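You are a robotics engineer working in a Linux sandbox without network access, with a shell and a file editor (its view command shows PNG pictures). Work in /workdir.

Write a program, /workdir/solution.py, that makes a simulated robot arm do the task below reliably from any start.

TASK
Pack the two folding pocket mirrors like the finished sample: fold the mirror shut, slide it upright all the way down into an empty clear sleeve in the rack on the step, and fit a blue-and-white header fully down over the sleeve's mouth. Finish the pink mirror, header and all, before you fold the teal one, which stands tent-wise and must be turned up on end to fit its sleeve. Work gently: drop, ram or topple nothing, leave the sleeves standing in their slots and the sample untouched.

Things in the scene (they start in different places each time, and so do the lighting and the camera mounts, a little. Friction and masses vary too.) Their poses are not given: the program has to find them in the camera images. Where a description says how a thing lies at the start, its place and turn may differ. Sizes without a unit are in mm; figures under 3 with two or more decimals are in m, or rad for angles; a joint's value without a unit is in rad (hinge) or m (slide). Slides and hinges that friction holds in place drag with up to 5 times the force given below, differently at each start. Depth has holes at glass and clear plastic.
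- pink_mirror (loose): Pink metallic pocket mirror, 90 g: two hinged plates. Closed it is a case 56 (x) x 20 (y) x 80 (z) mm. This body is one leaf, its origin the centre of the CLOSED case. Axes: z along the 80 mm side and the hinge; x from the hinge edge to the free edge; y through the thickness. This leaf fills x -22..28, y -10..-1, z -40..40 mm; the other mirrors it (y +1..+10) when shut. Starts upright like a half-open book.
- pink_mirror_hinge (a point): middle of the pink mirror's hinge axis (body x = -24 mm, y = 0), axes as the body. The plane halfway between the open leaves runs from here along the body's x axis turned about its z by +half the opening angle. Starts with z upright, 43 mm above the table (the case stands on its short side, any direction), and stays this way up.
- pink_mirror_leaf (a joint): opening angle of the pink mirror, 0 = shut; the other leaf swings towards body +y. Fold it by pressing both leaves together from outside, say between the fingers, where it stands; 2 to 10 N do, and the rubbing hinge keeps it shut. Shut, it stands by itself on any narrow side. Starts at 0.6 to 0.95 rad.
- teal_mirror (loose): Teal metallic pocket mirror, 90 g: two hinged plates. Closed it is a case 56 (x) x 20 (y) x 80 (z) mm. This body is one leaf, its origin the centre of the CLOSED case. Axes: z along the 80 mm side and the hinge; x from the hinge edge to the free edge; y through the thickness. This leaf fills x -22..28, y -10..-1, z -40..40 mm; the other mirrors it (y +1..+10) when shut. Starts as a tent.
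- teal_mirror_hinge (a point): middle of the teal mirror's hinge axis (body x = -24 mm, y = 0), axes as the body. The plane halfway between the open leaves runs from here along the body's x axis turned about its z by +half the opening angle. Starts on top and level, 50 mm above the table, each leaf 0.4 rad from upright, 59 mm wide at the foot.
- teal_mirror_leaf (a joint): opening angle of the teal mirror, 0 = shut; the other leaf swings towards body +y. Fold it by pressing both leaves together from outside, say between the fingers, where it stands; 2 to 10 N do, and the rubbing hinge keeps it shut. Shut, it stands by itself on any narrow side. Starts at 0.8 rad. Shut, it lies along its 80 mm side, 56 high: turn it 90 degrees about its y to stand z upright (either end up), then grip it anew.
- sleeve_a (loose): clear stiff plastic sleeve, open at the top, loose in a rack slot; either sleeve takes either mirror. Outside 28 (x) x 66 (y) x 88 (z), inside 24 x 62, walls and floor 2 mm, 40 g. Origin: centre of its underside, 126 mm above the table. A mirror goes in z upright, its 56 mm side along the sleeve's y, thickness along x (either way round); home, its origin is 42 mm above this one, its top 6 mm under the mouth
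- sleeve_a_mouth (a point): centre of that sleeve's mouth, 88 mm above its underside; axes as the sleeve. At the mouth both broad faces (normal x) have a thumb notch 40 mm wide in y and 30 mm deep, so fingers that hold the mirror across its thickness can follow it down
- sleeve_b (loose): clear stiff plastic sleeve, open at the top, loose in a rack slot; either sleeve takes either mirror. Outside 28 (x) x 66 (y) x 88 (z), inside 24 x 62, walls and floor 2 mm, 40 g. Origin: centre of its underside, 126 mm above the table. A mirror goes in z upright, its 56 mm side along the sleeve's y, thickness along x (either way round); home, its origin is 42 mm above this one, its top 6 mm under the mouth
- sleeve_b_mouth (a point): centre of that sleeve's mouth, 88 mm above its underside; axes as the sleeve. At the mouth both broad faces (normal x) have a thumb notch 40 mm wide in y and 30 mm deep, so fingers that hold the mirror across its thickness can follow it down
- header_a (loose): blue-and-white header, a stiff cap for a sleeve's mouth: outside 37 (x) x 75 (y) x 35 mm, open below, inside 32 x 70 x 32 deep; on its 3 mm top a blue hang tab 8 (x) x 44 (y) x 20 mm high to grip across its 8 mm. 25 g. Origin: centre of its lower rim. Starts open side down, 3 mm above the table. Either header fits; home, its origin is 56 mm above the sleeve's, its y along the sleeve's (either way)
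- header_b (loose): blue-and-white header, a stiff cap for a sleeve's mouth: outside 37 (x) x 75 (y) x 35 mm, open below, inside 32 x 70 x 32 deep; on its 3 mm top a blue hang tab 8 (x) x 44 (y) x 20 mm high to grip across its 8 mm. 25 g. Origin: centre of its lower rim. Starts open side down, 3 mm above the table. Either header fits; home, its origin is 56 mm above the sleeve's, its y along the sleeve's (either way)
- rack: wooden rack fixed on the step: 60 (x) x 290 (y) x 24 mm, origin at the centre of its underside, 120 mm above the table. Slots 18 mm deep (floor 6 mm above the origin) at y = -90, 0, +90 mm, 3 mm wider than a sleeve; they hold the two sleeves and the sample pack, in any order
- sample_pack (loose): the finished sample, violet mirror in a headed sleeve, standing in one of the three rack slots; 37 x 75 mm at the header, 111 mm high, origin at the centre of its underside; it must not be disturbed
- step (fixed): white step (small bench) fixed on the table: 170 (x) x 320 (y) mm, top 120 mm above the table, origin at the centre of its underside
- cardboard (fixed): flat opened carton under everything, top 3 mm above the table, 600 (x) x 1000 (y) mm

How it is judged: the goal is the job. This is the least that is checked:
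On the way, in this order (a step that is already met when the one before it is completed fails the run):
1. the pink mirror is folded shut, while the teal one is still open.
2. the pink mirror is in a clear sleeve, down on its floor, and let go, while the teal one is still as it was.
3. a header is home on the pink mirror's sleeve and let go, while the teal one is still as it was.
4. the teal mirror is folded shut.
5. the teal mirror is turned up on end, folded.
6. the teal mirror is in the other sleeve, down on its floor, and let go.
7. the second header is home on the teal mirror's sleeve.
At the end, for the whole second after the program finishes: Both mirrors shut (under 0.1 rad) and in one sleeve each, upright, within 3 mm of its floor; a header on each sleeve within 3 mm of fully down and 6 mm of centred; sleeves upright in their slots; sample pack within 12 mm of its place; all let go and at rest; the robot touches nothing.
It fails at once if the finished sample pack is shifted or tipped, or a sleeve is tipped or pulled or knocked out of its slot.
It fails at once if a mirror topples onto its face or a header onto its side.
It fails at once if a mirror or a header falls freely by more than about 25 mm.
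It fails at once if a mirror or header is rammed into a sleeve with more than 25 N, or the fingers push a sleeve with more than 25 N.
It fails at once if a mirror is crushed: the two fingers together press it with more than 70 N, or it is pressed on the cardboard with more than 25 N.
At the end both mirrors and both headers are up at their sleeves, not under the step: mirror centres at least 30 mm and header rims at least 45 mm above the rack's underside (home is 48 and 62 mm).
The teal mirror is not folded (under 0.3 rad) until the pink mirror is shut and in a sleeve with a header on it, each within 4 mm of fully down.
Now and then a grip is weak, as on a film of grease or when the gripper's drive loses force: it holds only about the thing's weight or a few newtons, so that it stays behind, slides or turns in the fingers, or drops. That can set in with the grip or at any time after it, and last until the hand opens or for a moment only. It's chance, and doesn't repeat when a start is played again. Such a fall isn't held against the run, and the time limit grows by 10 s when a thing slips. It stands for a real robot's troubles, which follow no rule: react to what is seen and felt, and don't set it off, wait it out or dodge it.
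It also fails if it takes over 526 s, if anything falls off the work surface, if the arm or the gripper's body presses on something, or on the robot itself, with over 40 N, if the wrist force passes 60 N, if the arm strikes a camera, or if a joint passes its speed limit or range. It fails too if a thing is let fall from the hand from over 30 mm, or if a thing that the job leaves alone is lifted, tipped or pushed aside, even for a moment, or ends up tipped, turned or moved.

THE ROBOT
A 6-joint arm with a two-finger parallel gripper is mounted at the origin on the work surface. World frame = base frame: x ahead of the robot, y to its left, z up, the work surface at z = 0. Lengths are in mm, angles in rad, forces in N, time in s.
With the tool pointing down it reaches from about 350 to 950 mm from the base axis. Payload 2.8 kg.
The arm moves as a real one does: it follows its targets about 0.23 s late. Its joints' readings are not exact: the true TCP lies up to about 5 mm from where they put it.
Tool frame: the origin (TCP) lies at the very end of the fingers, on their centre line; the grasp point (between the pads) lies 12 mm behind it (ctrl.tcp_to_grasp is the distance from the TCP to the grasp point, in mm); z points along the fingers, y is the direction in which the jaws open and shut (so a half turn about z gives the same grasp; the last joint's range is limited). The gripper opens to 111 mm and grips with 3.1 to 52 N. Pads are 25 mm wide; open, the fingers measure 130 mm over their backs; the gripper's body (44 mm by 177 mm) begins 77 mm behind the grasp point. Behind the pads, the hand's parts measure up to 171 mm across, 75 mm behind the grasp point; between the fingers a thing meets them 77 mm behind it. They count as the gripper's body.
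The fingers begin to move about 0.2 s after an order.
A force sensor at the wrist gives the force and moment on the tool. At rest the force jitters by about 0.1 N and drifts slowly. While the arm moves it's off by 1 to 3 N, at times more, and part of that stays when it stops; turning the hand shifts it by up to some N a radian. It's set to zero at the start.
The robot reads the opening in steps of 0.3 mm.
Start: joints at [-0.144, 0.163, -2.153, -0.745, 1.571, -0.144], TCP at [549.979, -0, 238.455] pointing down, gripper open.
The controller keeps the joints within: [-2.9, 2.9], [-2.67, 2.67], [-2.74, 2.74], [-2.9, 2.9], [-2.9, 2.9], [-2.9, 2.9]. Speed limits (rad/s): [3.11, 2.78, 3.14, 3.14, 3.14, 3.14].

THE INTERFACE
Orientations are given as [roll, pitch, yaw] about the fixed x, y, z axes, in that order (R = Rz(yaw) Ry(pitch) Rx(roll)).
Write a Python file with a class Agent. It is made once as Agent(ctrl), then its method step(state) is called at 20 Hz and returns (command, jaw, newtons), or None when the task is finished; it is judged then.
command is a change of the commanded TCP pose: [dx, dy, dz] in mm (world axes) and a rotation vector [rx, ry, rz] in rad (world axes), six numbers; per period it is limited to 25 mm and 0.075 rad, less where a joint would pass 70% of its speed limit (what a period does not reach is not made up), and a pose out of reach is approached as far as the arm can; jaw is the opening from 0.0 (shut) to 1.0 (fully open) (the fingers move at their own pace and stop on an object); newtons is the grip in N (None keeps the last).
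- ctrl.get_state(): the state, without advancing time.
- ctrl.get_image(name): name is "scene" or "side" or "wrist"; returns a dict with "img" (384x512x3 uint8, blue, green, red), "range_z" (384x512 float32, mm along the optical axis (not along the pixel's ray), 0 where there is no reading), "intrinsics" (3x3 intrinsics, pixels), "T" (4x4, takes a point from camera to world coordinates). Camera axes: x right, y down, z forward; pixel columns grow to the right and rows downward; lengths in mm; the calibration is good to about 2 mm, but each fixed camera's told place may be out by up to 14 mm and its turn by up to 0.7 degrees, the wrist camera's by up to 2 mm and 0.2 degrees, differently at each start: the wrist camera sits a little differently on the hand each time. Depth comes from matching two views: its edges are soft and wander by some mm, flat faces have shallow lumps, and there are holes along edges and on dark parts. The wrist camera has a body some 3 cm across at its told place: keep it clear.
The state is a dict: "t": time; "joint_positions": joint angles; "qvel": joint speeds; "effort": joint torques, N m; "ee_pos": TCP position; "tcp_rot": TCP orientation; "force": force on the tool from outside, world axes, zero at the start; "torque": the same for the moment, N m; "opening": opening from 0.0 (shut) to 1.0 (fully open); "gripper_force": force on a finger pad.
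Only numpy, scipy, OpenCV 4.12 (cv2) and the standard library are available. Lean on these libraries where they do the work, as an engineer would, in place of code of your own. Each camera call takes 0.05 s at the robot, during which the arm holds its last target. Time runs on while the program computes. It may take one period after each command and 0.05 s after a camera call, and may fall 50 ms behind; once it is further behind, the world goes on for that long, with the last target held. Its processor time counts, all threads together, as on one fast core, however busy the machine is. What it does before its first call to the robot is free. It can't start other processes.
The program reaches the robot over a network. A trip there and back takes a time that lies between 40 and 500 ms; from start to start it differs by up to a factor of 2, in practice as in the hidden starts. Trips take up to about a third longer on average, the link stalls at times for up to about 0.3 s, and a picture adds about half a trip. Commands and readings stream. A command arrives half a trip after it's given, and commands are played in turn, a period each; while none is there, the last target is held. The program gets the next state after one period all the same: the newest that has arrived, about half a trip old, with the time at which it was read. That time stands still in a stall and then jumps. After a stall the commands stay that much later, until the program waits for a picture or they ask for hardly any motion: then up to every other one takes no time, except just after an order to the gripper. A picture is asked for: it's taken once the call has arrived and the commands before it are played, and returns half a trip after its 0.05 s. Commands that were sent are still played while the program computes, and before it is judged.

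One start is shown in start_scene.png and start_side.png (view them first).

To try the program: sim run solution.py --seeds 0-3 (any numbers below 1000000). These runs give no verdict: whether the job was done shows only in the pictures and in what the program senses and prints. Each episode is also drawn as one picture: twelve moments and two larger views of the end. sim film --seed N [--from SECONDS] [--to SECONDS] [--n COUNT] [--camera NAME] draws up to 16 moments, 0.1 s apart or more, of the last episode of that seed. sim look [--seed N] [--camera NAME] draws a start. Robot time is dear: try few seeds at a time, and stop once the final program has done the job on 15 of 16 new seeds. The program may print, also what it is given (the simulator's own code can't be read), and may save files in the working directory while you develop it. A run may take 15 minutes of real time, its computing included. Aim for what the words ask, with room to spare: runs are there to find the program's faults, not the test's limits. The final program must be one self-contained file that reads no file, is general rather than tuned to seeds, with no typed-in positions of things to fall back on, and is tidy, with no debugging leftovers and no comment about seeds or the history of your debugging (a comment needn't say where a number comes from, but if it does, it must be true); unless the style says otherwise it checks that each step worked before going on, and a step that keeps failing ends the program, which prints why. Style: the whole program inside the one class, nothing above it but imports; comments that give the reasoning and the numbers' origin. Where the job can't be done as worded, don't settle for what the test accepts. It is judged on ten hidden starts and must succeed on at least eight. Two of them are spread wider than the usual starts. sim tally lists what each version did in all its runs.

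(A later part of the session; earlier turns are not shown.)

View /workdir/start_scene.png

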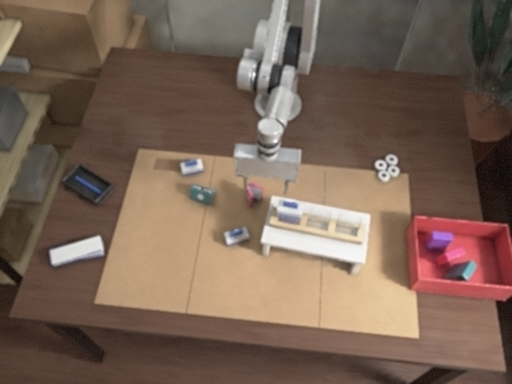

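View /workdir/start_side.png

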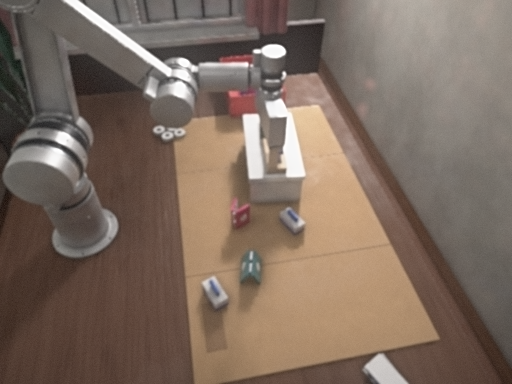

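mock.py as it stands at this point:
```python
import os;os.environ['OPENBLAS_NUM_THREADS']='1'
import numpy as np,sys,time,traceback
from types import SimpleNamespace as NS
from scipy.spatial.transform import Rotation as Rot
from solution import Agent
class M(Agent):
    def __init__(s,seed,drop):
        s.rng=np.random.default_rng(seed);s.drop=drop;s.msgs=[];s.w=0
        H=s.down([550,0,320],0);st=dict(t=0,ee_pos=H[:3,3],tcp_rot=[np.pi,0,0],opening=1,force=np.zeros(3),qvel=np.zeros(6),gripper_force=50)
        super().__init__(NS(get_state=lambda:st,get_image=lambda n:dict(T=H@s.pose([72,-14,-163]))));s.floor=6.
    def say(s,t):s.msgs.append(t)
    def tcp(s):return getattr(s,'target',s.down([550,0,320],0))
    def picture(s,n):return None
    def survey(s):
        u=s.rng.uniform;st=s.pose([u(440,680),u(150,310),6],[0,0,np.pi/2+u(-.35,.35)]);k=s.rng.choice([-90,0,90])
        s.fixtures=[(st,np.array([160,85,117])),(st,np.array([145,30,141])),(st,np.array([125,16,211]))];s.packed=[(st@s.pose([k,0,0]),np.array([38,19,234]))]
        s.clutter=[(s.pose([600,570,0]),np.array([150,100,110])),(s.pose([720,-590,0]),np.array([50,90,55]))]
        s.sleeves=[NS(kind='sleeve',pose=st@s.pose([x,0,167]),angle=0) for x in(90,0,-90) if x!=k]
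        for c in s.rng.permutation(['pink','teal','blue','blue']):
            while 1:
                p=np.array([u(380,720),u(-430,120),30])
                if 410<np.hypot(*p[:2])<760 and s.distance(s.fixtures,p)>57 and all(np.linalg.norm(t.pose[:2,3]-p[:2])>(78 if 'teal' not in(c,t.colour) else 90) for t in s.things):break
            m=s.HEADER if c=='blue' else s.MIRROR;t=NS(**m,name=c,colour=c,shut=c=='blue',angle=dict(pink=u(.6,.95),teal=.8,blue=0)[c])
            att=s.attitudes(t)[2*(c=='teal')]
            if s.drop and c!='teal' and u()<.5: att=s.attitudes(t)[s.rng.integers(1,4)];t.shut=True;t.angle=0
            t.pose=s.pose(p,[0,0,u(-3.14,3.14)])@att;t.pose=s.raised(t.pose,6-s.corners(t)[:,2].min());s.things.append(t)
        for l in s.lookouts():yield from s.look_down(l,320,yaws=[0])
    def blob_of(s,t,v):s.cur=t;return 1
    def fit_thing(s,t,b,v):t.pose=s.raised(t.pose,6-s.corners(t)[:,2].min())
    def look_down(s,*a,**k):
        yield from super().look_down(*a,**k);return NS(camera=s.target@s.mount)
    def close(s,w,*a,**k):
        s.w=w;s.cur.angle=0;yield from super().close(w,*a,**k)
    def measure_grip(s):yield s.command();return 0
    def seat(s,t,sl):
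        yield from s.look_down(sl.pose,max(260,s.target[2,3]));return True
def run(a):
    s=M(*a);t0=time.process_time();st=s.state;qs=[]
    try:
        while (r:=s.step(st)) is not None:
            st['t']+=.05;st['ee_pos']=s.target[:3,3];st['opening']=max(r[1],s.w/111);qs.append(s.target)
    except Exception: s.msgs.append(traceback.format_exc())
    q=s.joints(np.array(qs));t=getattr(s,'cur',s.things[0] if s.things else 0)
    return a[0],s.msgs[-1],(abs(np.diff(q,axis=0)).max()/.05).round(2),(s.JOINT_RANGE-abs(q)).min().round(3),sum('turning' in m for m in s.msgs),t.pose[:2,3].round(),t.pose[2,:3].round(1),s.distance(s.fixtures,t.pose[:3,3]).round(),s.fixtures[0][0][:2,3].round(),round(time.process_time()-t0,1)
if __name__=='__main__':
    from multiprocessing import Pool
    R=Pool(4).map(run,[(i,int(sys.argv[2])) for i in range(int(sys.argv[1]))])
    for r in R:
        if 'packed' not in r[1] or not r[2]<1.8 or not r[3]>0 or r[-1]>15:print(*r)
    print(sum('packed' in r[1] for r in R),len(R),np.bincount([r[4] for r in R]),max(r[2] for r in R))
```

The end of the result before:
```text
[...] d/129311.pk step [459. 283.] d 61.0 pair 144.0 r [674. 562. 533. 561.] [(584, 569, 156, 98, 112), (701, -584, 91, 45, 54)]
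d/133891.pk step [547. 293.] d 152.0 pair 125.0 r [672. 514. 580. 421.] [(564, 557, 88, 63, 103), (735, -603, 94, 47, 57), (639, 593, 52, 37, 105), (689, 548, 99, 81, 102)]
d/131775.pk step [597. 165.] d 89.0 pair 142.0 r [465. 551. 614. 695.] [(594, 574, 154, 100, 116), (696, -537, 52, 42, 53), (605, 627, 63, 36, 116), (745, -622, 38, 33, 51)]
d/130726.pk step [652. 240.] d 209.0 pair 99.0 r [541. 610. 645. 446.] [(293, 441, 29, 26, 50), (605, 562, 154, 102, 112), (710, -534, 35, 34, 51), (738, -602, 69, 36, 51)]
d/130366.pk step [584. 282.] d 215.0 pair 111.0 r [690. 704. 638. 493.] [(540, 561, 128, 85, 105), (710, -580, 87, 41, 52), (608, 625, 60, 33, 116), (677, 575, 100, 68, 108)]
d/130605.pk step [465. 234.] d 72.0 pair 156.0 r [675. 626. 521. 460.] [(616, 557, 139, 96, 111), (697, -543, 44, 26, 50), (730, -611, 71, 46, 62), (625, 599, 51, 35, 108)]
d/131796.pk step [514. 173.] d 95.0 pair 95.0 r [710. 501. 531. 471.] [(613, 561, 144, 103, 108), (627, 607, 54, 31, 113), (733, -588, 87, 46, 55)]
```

```bash
cd /workdir; sed -i 's/u=s.rng.uniform;st=/s.carton=np.array([580,0]);u=s.rng.uniform;st=/' mock.py; time python3 mock.py 300 0; time python3 mock.py 100 1
```

```text
0 giving up: the teal is not home after 10 rounds 1.19 0.207 9 [ 630. -300.] [ 0.  0. -1.] 315.0 [593. 193.] 1.4
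5 giving up: the teal is not home after 10 rounds 1.23 0.053 9 [ 660. -210.] [-0.  0. -1.] 330.0 [633. 279.] 1.4
6 giving up: the teal is not home after 10 rounds 1.2 0.413 9 [ 780. -120.] [ 0. -0. -1.] 212.0 [569. 205.] 1.5
14 giving up: the teal is not home after 10 rounds 1.06 0.181 9 [ 630. -180.] [ 0.  0. -1.] 223.0 [639. 208.] 1.5
15 giving up: the teal is not home after 10 rounds 1.18 0.111 9 [720. -90.] [ 0.  0. -1.] 208.0 [606. 281.] 1.6
16 giving up: the teal is not home after 10 rounds 1.17 0.218 9 [ 600. -180.] [ 0.  0. -1.] 222.0 [576. 219.] 1.4
18 giving up: the teal is not home after 10 rounds 1.13 0.073 9 [ 570. -330.] [-0. -0. -1.] 424.0 [536. 265.] 1.4
21 giving up: the teal is not home after 10 rounds 1.11 0.162 9 [ 600. -300.] [-0.  0. -1.] 378.0 [627. 247.] 1.3
25 giving up: the teal is not home after 10 rounds 1.19 0.439 9 [ 690. -240.] [ 0.  0. -1.] 269.0 [479. 150.] 1.5
27 giving up: the teal is not home after 10 rounds 1.19 0.129 9 [ 480. -150.] [-0.  0. -1.] 211.0 [607. 200.] 1.5
28 giving up: the teal is not home after 10 rounds 1.07 0.166 9 [480. -90.] [-0.  0. -1.] 236.0 [644. 292.] 1.4
29 giving up: the teal is not home after 10 rounds 1.21 0.143 10 [ 420. -240.] [ 0. -0. -1.] 311.0 [452. 231.] 1.5
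30 giving up: the teal is not home after 10 rounds 1.12 0.42 9 [ 570. -300.] [ 0. -0. -1.] 343.0 [497. 219.] 1.4
32 giving up: the teal is not home after 10 rounds 1.14 0.306 9 [780.  90.] [ 0.  0. -1.] 228.0 [478. 242.] 1.4
34 giving up: the teal is not home after 10 rounds 1.2 0.117 9 [630. -30.] [ 0. -0. -1.] 199.0 [441. 290.] 1.4
35 Traceback (most recent call last):
  File "/workdir/mock.py", line 40, in run
    while (r:=s.step(st)) is not None:
              ~~~~~~^^^^
  File "/workdir/solution.py", line 80, in step
    return next(self.commands, None)
  File "/workdir/solution.py", line 91, in job
    yield from self.pack(next(t for t in self.things if t.colour == colour), sleeve)
  File "/workdir/solution.py", line 105, in pack
    yield from self.stand_up(thing)
  File "/workdir/solution.py", line 146, in stand_up
    if (yield from self.pick(thing, grasp, width)):
        ^^^^^^^^^^^^^^^^^^^^^^^^^^^^^^^^^^^^^^^^^
  File "/workdir/solution.py", line 255, in pick
    yield from self.approach(thing, grasp, width + self.SLACK)
  File "/workdir/solution.py", line 228, in approach
    yield from self.travel(grasp @ self.pose([0, 0, -self.stand_off(thing, grasp)]))
  File "/workdir/solution.py", line 380, in travel
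    way = self.path(start, stop, np.linspace(0, 1, 24))
  File "/workdir/solution.py", line 353, in path
    turn = Rotation.from_euler("z", q[:, :1]) * Rotation.from_euler(
           ~~~~~~~~~~~~~~~~~~~~~~~~~~~~~~~~~~~^~~~~~~~~~~~~~~~~~~~~~
        "YZY", np.c_[q[:, 1] - q[:, 2] + q[:, 3], q[:, 4], -q[:, 5]])
        ~~~~~~~~~~~~~~~~~~~~~~~~~~~~~~~~~~~~~~~~~~~~~~~~~~~~~~~~~~~~~
  File "scipy/spatial/transform/_rotation.pyx", line 2692, in scipy.spatial.transform._rotation.Rotation.__mul__
  File "scipy/spatial/transform/_rotation.pyx", line 870, in scipy.spatial.transform._rotation.Rotation.__init__
ValueError: Found zero norm quaternions in `quat`.
 1.22 0.082 1 [687.  17.] [-1.  0.  0.] 87.0 [521. 223.] 0.6
39 giving up: the teal is not home after 10 rounds 1.25 0.077 9 [ 450. -150.] [ 0. -0. -1.] 242.0 [560. 236.] 1.4
40 giving up: the teal is not home after 10 rounds 1.03 0.125 9 [ 540. -240.] [-0.  0. -1.] 326.0 [615. 261.] 1.4
43 giving up: the teal is not home after 10 rounds 1.18 0.146 9 [ 390. -270.] [ 0.  0. -1.] 311.0 [597. 157.] 1.5
44 giving up: the teal is not home after 10 rounds 1.13 0.182 9 [ 570. -300.] [ 0.  0. -1.] 327.0 [469. 191.] 1.4
45 giving up: the teal is not home after 10 rounds 1.09 0.235 9 [ 540. -330.] [-0. -0. -1.] 392.0 [578. 235.] 1.4
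46 giving up: the teal is not home after 10 rounds 1.19 0.072 9 [ 480. -300.] [ 0. -0. -1.] 325.0 [657. 162.] 1.5
48 giving up: the teal is not home after 10 rounds 1.05 0.176 9 [ 660. -120.] [-0. -0. -1.] 210.0 [533. 245.] 1.5
49 giving up: the teal is not home after 10 rounds 1.14 0.367 9 [ 600. -240.] [ 0.  0. -1.] 319.0 [527. 245.] 1.4
51 giving up: the teal is not home after 10 rounds 1.11 0.269 9 [ 630. -210.] [-0.  0. -1.] 249.0 [666. 199.] 1.5
52 giving up: the teal is not home after 10 rounds 1.18 0.095 9 [ 510. -360.] [ 0. -0. -1.] 441.0 [588. 242.] 1.4
53 giving up: the teal is not home after 10 rounds 1.11 0.393 9 [ 630. -300.] [-0.  0. -1.] 414.0 [443. 265.] 1.4
54 giving up: the teal is not home after 10 rounds 1.21 0.134 9 [ 450. -150.] [-0.  0. -1.] 219.0 [493. 233.] 1.4
55 giving up: the teal is not home after 10 rounds 1.14 0.096 9 [630. -90.] [ 0. -0. -1.] 214.0 [640. 289.] 1.4
56 giving up: the teal is not home after 10 rounds 1.15 0.125 9 [ 600. -270.] [ 0. -0. -1.] 244.0 [614. 153.] 1.4
57 giving up: the teal is not home after 10 rounds 1.15 0.198 9 [ 480. -330.] [-0. -0. -1.] 388.0 [604. 225.] 1.3
62 giving up: the teal is not home after 10 rounds 1.18 0.185 9 [630. -90.] [-0.  0. -1.] 201.0 [586. 270.] 1.4
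63 giving up: the teal is not home after 10 rounds 1.15 0.091 9 [ 570. -270.] [-0.  0. -1.] 408.0 [574. 309.] 1.5
64 giving up: the teal is not home after 10 rounds 1.23 0.165 9 [480. -90.] [ 0.  0. -1.] 205.0 [666. 234.] 1.5
65 giving up: the teal is not home after 10 rounds 1.12 0.361 9 [ 690. -150.] [ 0.  0. -1.] 274.0 [451. 233.] 1.4
66 giving up: the teal is not home after 10 rounds 1.07 0.299 9 [ 540. -330.] [ 0.  0. -1.] 440.0 [662. 261.] 1.4
73 giving up: the teal is not home after 10 rounds 1.2 0.139 9 [ 390. -360.] [-0. -0. -1.] 418.0 [558. 199.] 1.4
75 giving up: the teal is not home after 10 rounds 1.17 0.101 9 [ 660. -210.] [ 0. -0. -1.] 244.0 [491. 175.] 1.4
79 giving up: the teal is not home after 10 rounds 1.06 0.18 9 [ 450. -180.] [-0.  0. -1.] 240.0 [661. 161.] 1.4
80 giving up: the teal is not home after 10 rounds 1.19 0.204 9 [ 450. -150.] [ 0.  0. -1.] 180.0 [617. 153.] 1.5
82 giving up: the teal is not home after 10 rounds 1.17 0.086 9 [ 540. -300.] [-0. -0. -1.] 443.0 [679. 287.] 1.4
84 giving up: the teal is not home after 10 rounds 1.1 0.197 9 [ 540. -360.] [ 0. -0. -1.] 482.0 [616. 294.] 1.4
85 giving up: the teal is not home after 10 rounds 1.16 0.107 9 [ 390. -300.] [ 0.  0. -1.] 367.0 [451. 225.] 1.5
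86 both mirrors are packed 1.61 -0.05 1 [588. 178.] [-0. -0.  1.] -14.0 [588. 178.] 0.8
89 giving up: the teal is not home after 10 rounds 1.14 0.095 9 [ 480. -120.] [-0. -0. -1.] 225.0 [578. 273.] 1.4
90 giving up: the teal is not home after 10 rounds 1.2 0.096 9 [ 540. -120.] [-0.  0. -1.] 219.0 [529. 259.] 1.5
91 giving up: no way to grip and turn the pink where it lies 1.19 0.094 1 [403.  82.] [0. 0. 1.] 69.0 [508. 296.] 0.2
95 giving up: the teal is not home after 10 rounds 1.16 0.187 9 [ 390. -390.] [ 0. -0. -1.] 548.0 [570. 296.] 1.5
96 giving up: the teal is not home after 10 rounds 1.14 0.101 9 [ 570. -210.] [ 0. -0. -1.] 316.0 [615. 267.] 1.4
97 giving up: the teal is not home after 10 rounds 1.19 0.159 9 [ 450. -210.] [-0.  0. -1.] 277.0 [602. 219.] 1.4
98 giving up: the teal is not home after 10 rounds 1.15 0.193 9 [ 600. -120.] [ 0. -0. -1.] 248.0 [666. 286.] 1.5
100 giving up: the teal is not home after 10 rounds 1.13 0.068 9 [ 570. -120.] [-0. -0. -1.] 212.0 [640. 245.] 1.4
102 giving up: the teal is not home after 10 rounds 1.16 0.1 9 [ 420. -360.] [-0. -0. -1.] 429.0 [478. 244.] 1.5
104 giving up: the teal is not home after 10 rounds 1.18 0.061 9 [ 630. -120.] [ 0.  0. -1.] 215.0 [641. 261.] 1.5
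109 giving up: the teal is not home after 10 rounds 1.19 0.088 9 [540. -90.] [ 0.  0. -1.] 204.0 [570. 285.] 1.4
111 giving up: the teal is not home after 10 rounds 1.05 0.318 9 [ 690. -270.] [ 0.  0. -1.] 314.0 [477. 177.] 1.4
113 giving up: the teal is not home after 10 rounds 1.15 0.15 9 [ 420. -270.] [-0. -0. -1.] 280.0 [457. 174.] 1.4
114 giving up: the teal is not home after 10 rounds 1.19 0.072 9 [ 450. -180.] [ 0.  0. -1.] 210.0 [615. 173.] 1.5
116 giving up: the teal is not home after 10 rounds 1.14 0.366 9 [660. -30.] [ 0.  0. -1.] 200.0 [481. 290.] 1.4
120 giving up: the teal is not home after 10 rounds 1.21 0.253 9 [ 570. -330.] [ 0.  0. -1.] 335.0 [645. 159.] 1.5
122 giving up: the teal is not home after 10 rounds 1.09 0.159 9 [ 660. -180.] [ 0. -0. -1.] 195.0 [638. 178.] 1.5
123 giving up: the teal is not home after 10 rounds 1.05 0.306 9 [ 660. -300.] [ 0. -0. -1.] 285.0 [604. 159.] 1.4
124 giving up: the teal is not home after 10 rounds 1.18 0.072 9 [540. -90.] [ 0.  0. -1.] 196.0 [628. 276.] 1.4
128 giving up: the teal is not home after 10 rounds 1.2 0.065 9 [ 630. -300.] [-0.  0. -1.] 363.0 [598. 226.] 1.5
130 giving up: the teal is not home after 10 rounds 1.24 0.051 9 [ 480. -420.] [-0. -0. -1.] 426.0 [549. 162.] 1.5
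131 giving up: the teal is not home after 10 rounds 1.19 0.119 9 [ 660. -120.] [-0. -0. -1.] 208.0 [595. 246.] 1.5
133 giving up: the teal is not home after 10 rounds 1.14 0.199 9 [ 450. -360.] [-0. -0. -1.] 458.0 [674. 232.] 1.4
135 giving up: the teal is not home after 10 rounds 1.07 0.064 9 [ 660. -150.] [-0.  0. -1.] 196.0 [572. 195.] 1.5
136 giving up: the teal is not home after 10 rounds 1.19 0.214 10 [ 570. -210.] [-0.  0. -1.] 203.0 [471. 161.] 1.5
137 giving up: the teal is not home after 10 rounds 1.19 0.31 9 [ 480. -150.] [-0. -0. -1.] 202.0 [646. 194.] 1.5
138 giving up: the teal is not home after 10 rounds 1.2 0.259 9 [540. -90.] [-0.  0. -1.] 204.0 [578. 276.] 1.4
139 giving up: the teal is not home after 10 rounds 1.1 0.149 9 [ 630. -300.] [ 0. -0. -1.] 369.0 [540. 242.] 1.4
140 giving up: the teal is not home after 10 rounds 1.2 0.068 9 [ 540. -300.] [ 0.  0. -1.] 379.0 [600. 249.] 1.4
141 giving up: the teal is not home after 10 rounds 1.16 0.229 9 [ 450. -300.] [ 0.  0. -1.] 470.0 [617. 310.] 1.5
142 giving up: the teal is not home after 10 rounds 1.2 0.243 9 [720. -90.] [-0. -0. -1.] 204.0 [445. 167.] 1.4
143 giving up: the teal is not home after 10 rounds 1.14 0.089 9 [630. -60.] [-0. -0. -1.] 207.0 [539. 306.] 1.4
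145 giving up: the teal is not home after 10 rounds 1.15 0.429 9 [ 510. -360.] [-0.  0. -1.] 378.0 [584. 193.] 1.4
146 giving up: the teal is not home after 10 rounds 1.13 0.062 9 [ 420. -360.] [ 0.  0. -1.] 432.0 [632. 211.] 1.5
147 giving up: the teal is not home after 10 rounds 1.2 0.059 9 [480. -60.] [ 0.  0. -1.] 211.0 [677. 275.] 1.4
148 giving up: the teal is not home after 10 rounds 1.13 0.068 9 [ 480. -210.] [-0.  0. -1.] 282.0 [593. 238.] 1.5
149 Traceback (most recent call last):
  File "/workdir/mock.py", line 40, in run
    while (r:=s.step(st)) is not None:
              ~~~~~~^^^^
  File "/workdir/solution.py", line 80, in step
    return next(self.commands, None)
  File "/workdir/solution.py", line 91, in job
    yield from self.pack(next(t for t in self.things if t.colour == colour), sleeve)
  File "/workdir/solution.py", line 105, in pack
    yield from self.stand_up(thing)
  File "/workdir/solution.py", line 146, in stand_up
    if (yield from self.pick(thing, grasp, width)):
        ^^^^^^^^^^^^^^^^^^^^^^^^^^^^^^^^^^^^^^^^^
  File "/workdir/solution.py", line 255, in pick
    yield from self.approach(thing, grasp, width + self.SLACK)
  File "/workdir/solution.py", line 228, in approach
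    yield from self.travel(grasp @ self.pose([0, 0, -self.stand_off(thing, grasp)]))
  File "/workdir/solution.py", line 380, in travel
    way = self.path(start, stop, np.linspace(0, 1, 24))
  File "/workdir/solution.py", line 353, in path
    turn = Rotation.from_euler("z", q[:, :1]) * Rotation.from_euler(
           ~~~~~~~~~~~~~~~~~~~~~~~~~~~~~~~~~~~^~~~~~~~~~~~~~~~~~~~~~
        "YZY", np.c_[q[:, 1] - q[:, 2] + q[:, 3], q[:, 4], -q[:, 5]])
        ~~~~~~~~~~~~~~~~~~~~~~~~~~~~~~~~~~~~~~~~~~~~~~~~~~~~~~~~~~~~~
  File "scipy/spatial/transform/_rotation.pyx", line 2692, in scipy.spatial.transform._rotation.Rotation.__mul__
  File "scipy/spatial/transform/_rotation.pyx", line 870, in scipy.spatial.transform._rotation.Rotation.__init__
ValueError: Found zero norm quaternions in `quat`.
 0.79 0.235 1 [ 631. -371.] [-1.  0.  0.] 407.0 [460. 192.] 0.4
152 giving up: no way to grip and turn the blue where it lies 1.2 0.241 1 [412. -11.] [0. 0. 1.] 58.0 [492. 192.] 0.3
155 giving up: the teal is not home after 10 rounds 1.19 0.319 9 [690. -60.] [ 0.  0. -1.] 205.0 [515. 283.] 1.4
156 giving up: no room for the hand round the teal 0.83 0.495 0 [637.  83.] [-1.  0.  0.] 91.0 [473. 151.] 0.4
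158 giving up: the teal is not home after 10 rounds 1.07 0.087 9 [ 720. -240.] [ 0. -0. -1.] 357.0 [673. 275.] 1.5
159 giving up: the teal is not home after 10 rounds 1.18 0.354 9 [ 750. -120.] [ 0.  0. -1.] 200.0 [634. 242.] 1.5
160 giving up: the teal is not home after 10 rounds 1.19 0.097 9 [ 600. -120.] [ 0.  0. -1.] 200.0 [573. 244.] 1.6
163 giving up: the teal is not home after 10 rounds 1.12 0.429 9 [ 630. -300.] [ 0.  0. -1.] 294.0 [634. 154.] 1.5
164 giving up: the teal is not home after 10 rounds 1.12 0.329 9 [ 720. -150.] [ 0.  0. -1.] 270.0 [458. 207.] 1.4
165 giving up: the teal is not home after 10 rounds 1.18 0.111 9 [ 540. -330.] [ 0.  0. -1.] 401.0 [551. 242.] 1.4
168 giving up: the teal is not home after 10 rounds 1.19 0.392 9 [ 780. -120.] [-0. -0. -1.] 210.0 [505. 156.] 1.4
169 giving up: the teal is not home after 10 rounds 1.09 0.097 9 [480. -90.] [-0.  0. -1.] 204.0 [554. 272.] 1.4
171 giving up: the teal is not home after 10 rounds 1.14 0.367 9 [ 600. -210.] [ 0. -0. -1.] 327.0 [465. 271.] 1.4
172 giving up: the teal is not home after 10 rounds 1.18 0.081 10 [ 510. -210.] [-0.  0. -1.] 349.0 [481. 298.] 1.7
176 giving up: the teal is not home after 10 rounds 1.16 0.24 9 [ 660. -300.] [-0. -0. -1.] 298.0 [658. 174.] 1.4
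179 giving up: the teal is not home after 10 rounds 1.18 0.102 9 [ 630. -300.] [-0.  0. -1.] 422.0 [660. 300.] 1.3
182 giving up: the teal is not home after 10 rounds 1.02 0.103 9 [ 720. -150.] [-0. -0. -1.] 247.0 [480. 201.] 1.4
185 Traceback (most recent call last):
  File "/workdir/mock.py", line 40, in run
    while (r:=s.step(st)) is not None:
              ~~~~~~^^^^
  File "/workdir/solution.py", line 80, in step
    return next(self.commands, None)
  File "/workdir/solution.py", line 91, in job
    yield from self.pack(next(t for t in self.things if t.colour == colour), sleeve)
  File "/workdir/solution.py", line 105, in pack
    yield from self.stand_up(thing)
  File "/workdir/solution.py", line 146, in stand_up
    if (yield from self.pick(thing, grasp, width)):
        ^^^^^^^^^^^^^^^^^^^^^^^^^^^^^^^^^^^^^^^^^
  File "/workdir/solution.py", line 255, in pick
    yield from self.approach(thing, grasp, width + self.SLACK)
  File "/workdir/solution.py", line 228, in approach
    yield from self.travel(grasp @ self.pose([0, 0, -self.stand_off(thing, grasp)]))
  File "/workdir/solution.py", line 380, in travel
< truncated lines 170-180 >
...is not home after 10 rounds 1.2 0.083 9 [ 480. -150.] [-0. -0. -1.] 231.0 [571. 252.] 1.4
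189 giving up: the teal is not home after 10 rounds 1.19 0.108 9 [ 780. -150.] [ 0.  0. -1.] 214.0 [557. 173.] 1.4
192 giving up: the teal is not home after 10 rounds 1.04 0.072 9 [ 600. -270.] [-0.  0. -1.] 339.0 [598. 247.] 1.5
193 giving up: the teal is not home after 10 rounds 1.05 0.193 9 [ 630. -180.] [-0. -0. -1.] 216.0 [561. 190.] 1.4
195 giving up: the teal is not home after 10 rounds 1.13 0.098 9 [ 450. -300.] [ 0. -0. -1.] 295.0 [448. 163.] 1.5
197 giving up: the teal is not home after 10 rounds 1.12 0.102 9 [ 390. -420.] [ 0. -0. -1.] 568.0 [664. 276.] 1.3
198 giving up: the teal is not home after 10 rounds 1.17 0.131 9 [ 450. -210.] [ 0. -0. -1.] 363.0 [632. 281.] 1.5
200 giving up: the teal is not home after 10 rounds 1.12 0.315 9 [ 510. -300.] [ 0.  0. -1.] 394.0 [595. 256.] 1.5
201 giving up: the teal is not home after 10 rounds 1.2 0.169 9 [ 450. -150.] [-0. -0. -1.] 267.0 [678. 236.] 1.3
202 giving up: the teal is not home after 10 rounds 1.15 0.087 9 [ 660. -120.] [-0. -0. -1.] 203.0 [523. 221.] 1.6
204 giving up: the teal is not home after 10 rounds 1.04 0.064 9 [ 630. -180.] [ 0. -0. -1.] 303.0 [569. 280.] 1.5
205 giving up: the teal is not home after 10 rounds 1.18 0.197 9 [ 600. -210.] [ 0. -0. -1.] 222.0 [658. 186.] 1.4
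206 giving up: the teal is not home after 10 rounds 1.41 0.068 9 [ 480. -120.] [ 0.  0. -1.] 208.0 [647. 212.] 1.5
207 giving up: the teal is not home after 10 rounds 1.22 0.061 9 [ 600. -120.] [-0.  0. -1.] 202.0 [506. 229.] 1.5
210 giving up: the teal is not home after 10 rounds 1.16 0.145 9 [ 690. -180.] [ 0.  0. -1.] 275.0 [613. 259.] 1.4
212 giving up: the teal is not home after 10 rounds 1.16 0.282 9 [ 570. -180.] [ 0. -0. -1.] 217.0 [577. 197.] 1.5
214 giving up: the teal is not home after 10 rounds 1.14 0.217 9 [690.   0.] [-0.  0. -1.] 199.0 [463. 217.] 1.4
215 giving up: the teal is not home after 10 rounds 1.18 0.101 9 [ 480. -150.] [ 0.  0. -1.] 199.0 [659. 157.] 1.4
216 giving up: the teal is not home after 10 rounds 1.07 0.244 9 [ 420. -240.] [ 0. -0. -1.] 383.0 [661. 267.] 1.5
218 giving up: the teal is not home after 10 rounds 1.35 0.185 9 [480. -60.] [-0. -0. -1.] 196.0 [675. 246.] 1.4
223 giving up: the teal is not home after 10 rounds 1.4 0.118 9 [ 390. -330.] [ 0.  0. -1.] 425.0 [653. 216.] 1.4
225 giving up: the teal is not home after 10 rounds 1.13 0.277 9 [ 540. -180.] [ 0. -0. -1.] 221.0 [585. 219.] 1.4
228 giving up: the teal is not home after 10 rounds 1.21 0.171 9 [ 570. -150.] [ 0. -0. -1.] 212.0 [599. 222.] 1.5
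234 giving up: the teal is not home after 10 rounds 1.19 0.069 9 [ 480. -120.] [ 0. -0. -1.] 202.0 [632. 222.] 1.4
238 giving up: the teal is not home after 10 rounds 1.15 0.17 9 [ 540. -210.] [-0.  0. -1.] 320.0 [539. 287.] 1.5
241 giving up: the teal is not home after 10 rounds 1.22 0.123 9 [ 480. -180.] [ 0. -0. -1.] 219.0 [493. 207.] 1.5
245 giving up: the teal is not home after 10 rounds 1.2 0.081 9 [ 660. -150.] [-0.  0. -1.] 215.0 [538. 225.] 1.4
246 giving up: the teal is not home after 10 rounds 1.23 0.452 9 [ 630. -150.] [ 0.  0. -1.] 210.0 [501. 201.] 1.4
247 giving up: the teal is not home after 10 rounds 1.19 0.132 9 [480. -90.] [ 0.  0. -1.] 205.0 [622. 269.] 1.4
249 giving up: the teal is not home after 10 rounds 1.11 0.147 9 [660. -90.] [-0. -0. -1.] 221.0 [668. 307.] 1.4
252 giving up: the teal is not home after 10 rounds 1.12 0.321 9 [ 510. -360.] [-0. -0. -1.] 420.0 [575. 234.] 1.5
256 giving up: the teal is not home after 10 rounds 1.14 0.119 9 [ 690. -120.] [-0.  0. -1.] 269.0 [612. 308.] 1.5
259 giving up: the teal is not home after 10 rounds 1.19 0.093 9 [ 600. -120.] [ 0. -0. -1.] 196.0 [584. 236.] 1.4
261 giving up: the teal is not home after 10 rounds 1.18 0.103 9 [ 570. -120.] [-0.  0. -1.] 201.0 [522. 241.] 1.5
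262 giving up: the teal is not home after 10 rounds 1.18 0.183 9 [ 660. -180.] [ 0.  0. -1.] 254.0 [642. 244.] 1.3
264 giving up: no room for the hand round the teal 1.18 0.07 0 [488.  -6.] [-1.  0.  0.] 76.0 [531. 226.] 0.3
268 giving up: the teal is not home after 10 rounds 1.11 0.292 9 [ 510. -150.] [-0.  0. -1.] 241.0 [671. 234.] 1.4
270 giving up: the teal is not home after 10 rounds 1.07 0.066 9 [ 630. -270.] [ 0.  0. -1.] 394.0 [533. 284.] 1.5
272 giving up: the teal is not home after 10 rounds 1.15 0.48 9 [ 690. -240.] [-0.  0. -1.] 300.0 [544. 207.] 1.4
278 giving up: the teal is not home after 10 rounds 1.2 0.061 9 [ 450. -180.] [ 0.  0. -1.] 212.0 [608. 171.] 1.3
279 giving up: the teal is not home after 10 rounds 1.1 0.293 9 [ 480. -420.] [-0. -0. -1.] 529.0 [452. 287.] 1.4
286 giving up: the teal is not home after 10 rounds 1.07 0.078 9 [ 450. -420.] [ 0.  0. -1.] 531.0 [543. 274.] 1.4
288 giving up: the teal is not home after 10 rounds 1.19 0.067 9 [ 630. -180.] [ 0.  0. -1.] 216.0 [616. 208.] 1.4
289 giving up: the teal is not home after 10 rounds 1.22 0.148 9 [ 540. -330.] [-0.  0. -1.] 345.0 [642. 165.] 1.5
290 giving up: no room for the hand round the teal 0.96 0.448 0 [709.  99.] [-1.  0.  0.] 98.0 [534. 182.] 0.4
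293 giving up: the teal is not home after 10 rounds 1.2 0.083 9 [ 600. -300.] [-0.  0. -1.] 420.0 [606. 285.] 1.4
294 giving up: the teal is not home after 10 rounds 1.21 0.135 9 [ 450. -150.] [ 0. -0. -1.] 231.0 [595. 236.] 1.4
295 giving up: the teal is not home after 10 rounds 1.12 0.117 9 [ 510. -270.] [ 0.  0. -1.] 260.0 [474. 160.] 1.4
296 giving up: the teal is not home after 10 rounds 1.2 0.134 9 [ 510. -360.] [ 0. -0. -1.] 436.0 [599. 230.] 1.4
299 giving up: the teal is not home after 10 rounds 1.19 0.077 9 [ 390. -330.] [-0.  0. -1.] 424.0 [611. 211.] 1.4
153 300 [  3 148  10   0   0   0   0   0   0 136   3] 1.61
0 giving up: the teal is not home after 10 rounds 1.2 0.094 11 [ 540. -330.] [ 0. -0. -1.] 354.0 [593. 193.] 1.6
2 giving up: the blue is not home after 10 rounds 1.2 0.23 11 [ 450. -180.] [-1.  0.  0.] 203.0 [503. 198.] 1.2
4 giving up: the blue is not home after 10 rounds 0.79 0.253 10 [480. -60.] [-1.  0.  0.] 194.0 [666. 232.] 1.1
6 giving up: the blue is not home after 10 rounds 1.18 0.086 11 [ 390. -330.] [-1. -0.  0.] 392.0 [569. 205.] 1.5
7 giving up: the teal is not home after 10 rounds 1.12 0.334 10 [ 450. -330.] [-0. -0. -1.] 459.0 [590. 294.] 1.5
8 giving up: the blue is not home after 10 rounds 0.79 0.191 10 [ 540. -240.] [-1. -0. -0.] 381.0 [518. 308.] 1.1
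9 giving up: the teal is not home after 10 rounds 1.21 0.187 12 [ 690. -180.] [-0.  0. -1.] 218.0 [649. 196.] 1.6
10 giving up: the pink is not home after 10 rounds 1.15 0.47 10 [ 720. -180.] [-0. -0. -1.] 205.0 [669. 183.] 1.2
12 giving up: the pink is not home after 10 rounds 1.08 0.482 10 [690. -60.] [-0.  0. -1.] 234.0 [500. 301.] 1.2
14 giving up: the teal is not home after 10 rounds 1.06 0.434 9 [ 630. -180.] [ 0. -0. -1.] 223.0 [639. 208.] 1.4
15 giving up: the teal is not home after 10 rounds 1.19 0.07 16 [ 660. -120.] [-0. -0. -1.] 233.0 [606. 281.] 2.1
16 giving up: the pink is not home after 10 rounds 1.16 0.496 10 [ 750. -120.] [-0. -0. -1.] 212.0 [576. 219.] 1.2
17 giving up: the blue is not home after 10 rounds 1.11 0.104 11 [ 660. -210.] [-1.  0.  0.] 226.0 [643. 176.] 1.4
18 giving up: the blue is not home after 10 rounds 1.18 0.496 10 [ 570. -120.] [-1. -0. -0.] 215.0 [536. 265.] 1.1
19 giving up: the pink is not home after 10 rounds 1.14 0.415 10 [690. -60.] [-0.  0. -1.] 207.0 [541. 298.] 1.2
22 giving up: the blue is not home after 10 rounds 1.21 0.111 12 [ 660. -210.] [-1. -0. -0.] 235.0 [528. 182.] 1.5
25 giving up: the teal is not home after 10 rounds 1.2 0.165 9 [ 450. -210.] [-0.  0. -1.] 199.0 [479. 150.] 1.3
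27 giving up: the pink is not home after 10 rounds 1.13 0.109 10 [ 450. -270.] [ 0. -0. -1.] 335.0 [607. 200.] 1.2
28 giving up: the teal is not home after 10 rounds 1.19 0.062 11 [ 540. -270.] [ 0. -0. -1.] 392.0 [644. 292.] 1.5
29 giving up: the pink is not home after 10 rounds 1.12 0.326 10 [ 570. -300.] [ 0.  0. -1.] 373.0 [452. 231.] 1.2
30 giving up: the teal is not home after 10 rounds 1.2 0.168 11 [ 510. -180.] [-0. -0. -1.] 222.0 [497. 219.] 1.5
31 giving up: the blue is not home after 10 rounds 0.92 0.15 10 [ 630. -300.] [-1. -0. -0.] 294.0 [657. 161.] 1.1
32 giving up: the teal is not home after 10 rounds 1.19 0.08 9 [780.  90.] [-0.  0. -1.] 228.0 [478. 242.] 1.3
33 giving up: the pink is not home after 10 rounds 1.19 0.229 10 [ 450. -150.] [-0. -0. -1.] 222.0 [546. 241.] 1.1
34 giving up: the teal is not home after 10 rounds 1.03 0.099 9 [690. -60.] [-0.  0. -1.] 263.0 [441. 290.] 1.3
35 giving up: the teal is not home after 10 rounds 1.22 0.082 9 [ 660. -300.] [-0. -0. -1.] 381.0 [521. 223.] 1.5
38 giving up: the teal is not home after 10 rounds 1.2 0.133 10 [ 450. -180.] [-0.  0. -1.] 204.0 [557. 190.] 1.4
39 giving up: the teal is not home after 10 rounds 1.19 0.103 11 [ 480. -210.] [ 0.  0. -1.] 292.0 [560. 236.] 1.6
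40 giving up: no way to grip and turn the blue where it lies 1.07 0.149 2 [644.   8.] [-1.  0.  0.] 89.0 [615. 261.] 0.3
41 giving up: the blue is not home after 10 rounds 0.8 0.243 10 [ 540. -180.] [-1.  0. -0.] 311.0 [669. 273.] 1.1
43 giving up: the pink is not home after 10 rounds 1.19 0.068 10 [ 390. -360.] [-0. -0. -1.] 396.0 [597. 157.] 1.2
45 giving up: the teal is not home after 10 rounds 1.07 0.288 9 [ 390. -390.] [ 0. -0. -1.] 471.0 [578. 235.] 1.3
46 giving up: the blue is not home after 10 rounds 1.2 0.072 13 [ 690. -210.] [-1. -0.  0.] 203.0 [657. 162.] 1.6
47 giving up: the teal is not home after 10 rounds 1.19 0.323 9 [630. -90.] [ 0.  0. -1.] 200.0 [618. 271.] 1.3
48 giving up: the teal is not home after 10 rounds 1.19 0.142 11 [ 720. -120.] [ 0.  0. -1.] 229.0 [533. 245.] 1.5
49 giving up: the pink is not home after 10 rounds 1.19 0.023 10 [ 390. -360.] [ 0. -0. -1.] 454.0 [527. 245.] 1.2
50 giving up: the pink is not home after 10 rounds 1.13 0.453 10 [ 660. -180.] [ 0.  0. -1.] 304.0 [629. 283.] 1.2
51 giving up: the pink is not home after 10 rounds 1.38 0.074 10 [ 390. -390.] [-0. -0. -1.] 476.0 [666. 199.] 1.2
52 giving up: the teal is not home after 10 rounds 1.16 0.095 10 [ 510. -360.] [ 0. -0. -1.] 441.0 [588. 242.] 1.4
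53 giving up: the teal is not home after 10 rounds 1.19 0.346 9 [ 630. -300.] [-0.  0. -1.] 414.0 [443. 265.] 1.3
54 giving up: the teal is not home after 10 rounds 1.16 0.217 10 [720.  -0.] [ 0. -0. -1.] 199.0 [493. 233.] 1.3
55 giving up: the pink is not home after 10 rounds 1.32 0.255 10 [ 510. -120.] [-0. -0. -1.] 267.0 [640. 289.] 1.1
56 giving up: the teal is not home after 10 rounds 1.19 0.063 9 [ 450. -180.] [ 0. -0. -1.] 206.0 [614. 153.] 1.2
59 giving up: the blue is not home after 10 rounds 1.19 0.09 10 [540. -90.] [-0.  1.  0.] 210.0 [581. 282.] 1.1
60 giving up: the pink is not home after 10 rounds 1.12 0.344 10 [ 570. -270.] [-0.  0. -1.] 247.0 [518. 154.] 1.1
62 giving up: the blue is not home after 10 rounds 1.15 0.105 12 [ 660. -240.] [-1.  0. -0.] 354.0 [586. 270.] 1.5
63 giving up: the pink is not home after 10 rounds 1.14 0.298 10 [ 540. -330.] [-0. -0. -1.] 472.0 [574. 309.] 1.1
64 giving up: the blue is not home after 10 rounds 1.19 0.277 12 [ 570. -180.] [-1.  0. -0.] 264.0 [666. 234.] 1.5
65 giving up: the blue is not home after 10 rounds 1.2 0.07 11 [ 480. -420.] [-1. -0. -0.] 488.0 [451. 233.] 1.1
66 giving up: the blue is not home after 10 rounds 0.79 0.253 10 [ 420. -300.] [-1. -0. -0.] 447.0 [662. 261.] 1.0
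67 giving up: the pink is not home after 10 rounds 1.15 0.434 10 [ 660. -210.] [ 0.  0. -1.] 224.0 [539. 170.] 1.1
68 giving up: the pink is not home after 10 rounds 1.2 0.183 10 [ 420. -330.] [ 0. -0. -1.] 452.0 [556. 286.] 1.1
69 giving up: the pink is not home after 10 rounds 1.09 0.445 10 [ 660. -180.] [ 0. -0. -1.] 261.0 [579. 234.] 1.1
70 giving up: the blue is not home after 10 rounds 1.02 0.351 10 [ 630. -300.] [-1.  0.  0.] 398.0 [531. 266.] 1.1
71 giving up: the teal is not home after 10 rounds 1.22 0.08 9 [ 420. -240.] [-0.  0. -1.] 303.0 [501. 234.] 1.2
72 giving up: the pink is not home after 10 rounds 1.15 0.228 10 [ 510. -330.] [-0.  0. -1.] 337.0 [641. 151.] 1.1
73 giving up: the pink is not home after 10 rounds 1.22 0.062 10 [ 420. -240.] [ 0.  0. -1.] 295.0 [558. 199.] 1.1
74 giving up: the teal is not home after 10 rounds 1.19 0.201 10 [ 480. -360.] [ 0.  0. -1.] 438.0 [655. 233.] 1.3
75 giving up: the blue is not home after 10 rounds 1.05 0.188 10 [780.  90.] [-0.  1. -0.] 192.0 [491. 175.] 1.1
76 giving up: the pink is not home after 10 rounds 1.12 0.28 10 [ 480. -120.] [ 0.  0. -1.] 273.0 [634. 308.] 1.1
77 giving up: the blue is not home after 10 rounds 1.19 0.261 10 [ 630. -150.] [-1.  0.  0.] 222.0 [629. 238.] 1.0
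79 giving up: the blue is not home after 10 rounds 1.18 0.414 10 [ 570. -210.] [-0.  1. -0.] 202.0 [661. 161.] 1.1
80 giving up: the blue is not home after 10 rounds 1.12 0.305 11 [ 540. -210.] [-1.  0.  0.] 208.0 [617. 153.] 1.2
82 giving up: the pink is not home after 10 rounds 1.17 0.08 10 [ 450. -180.] [ 0. -0. -1.] 346.0 [679. 287.] 1.1
83 giving up: the teal is not home after 10 rounds 1.22 0.192 9 [ 510. -210.] [ 0. -0. -1.] 205.0 [516. 157.] 1.3
84 giving up: the pink is not home after 10 rounds 1.11 0.281 10 [ 570. -210.] [-0.  0. -1.] 332.0 [616. 294.] 1.1
85 giving up: the teal is not home after 10 rounds 1.2 0.283 10 [720.  -0.] [ 0.  0. -1.] 199.0 [451. 225.] 1.3
86 giving up: the teal is not home after 10 rounds 1.19 0.178 11 [ 480. -360.] [-0.  0. -1.] 373.0 [588. 178.] 1.4
87 giving up: the pink is not home after 10 rounds 1.08 0.382 10 [ 570. -300.] [-0.  0. -1.] 404.0 [577. 275.] 1.1
89 giving up: the pink is not home after 10 rounds 1.16 0.39 10 [630. -90.] [-0.  0. -1.] 207.0 [578. 273.] 1.1
90 giving up: the pink is not home after 10 rounds 1.19 0.415 10 [780. -30.] [ 0. -0. -1.] 209.0 [529. 259.] 1.1
91 giving up: the teal is not home after 10 rounds 1.1 0.314 9 [ 690. -270.] [ 0.  0. -1.] 432.0 [508. 296.] 1.2
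92 giving up: the pink is not home after 10 rounds 1.2 0.162 10 [ 360. -420.] [-0.  0. -1.] 449.0 [584. 162.] 1.2
93 giving up: the blue is not home after 10 rounds 1.19 0.07 12 [ 570. -270.] [-1.  0. -0.] 350.0 [677. 237.] 1.5
94 giving up: the pink is not home after 10 rounds 1.15 0.493 10 [720. -30.] [-0. -0. -1.] 197.0 [498. 276.] 1.2
95 giving up: the teal is not home after 10 rounds 1.19 0.068 9 [480. -60.] [-0.  0. -1.] 207.0 [570. 296.] 1.2
96 giving up: the teal is not home after 10 rounds 1.18 0.169 9 [ 600. -150.] [ 0.  0. -1.] 257.0 [615. 267.] 1.2
97 giving up: the teal is not home after 10 rounds 1.2 0.158 11 [ 450. -210.] [-0.  0. -1.] 277.0 [602. 219.] 1.4
98 giving up: the blue is not home after 10 rounds 0.79 0.144 10 [ 480. -420.] [-1. -0. -0.] 570.0 [666. 286.] 1.0
99 giving up: the blue is not home after 10 rounds 1.2 0.087 12 [ 450. -270.] [-1.  0.  0.] 351.0 [561. 240.] 1.4
20 100 [ 0  4  5  7  3  1  1  0  0 14 45 12  6  1  0  0  1] 1.38

real	1m25.393s
user	5m12.753s
sys	0m0.234s

real	0m34.136s
user	1m56.823s
sys	0m0.166s
```

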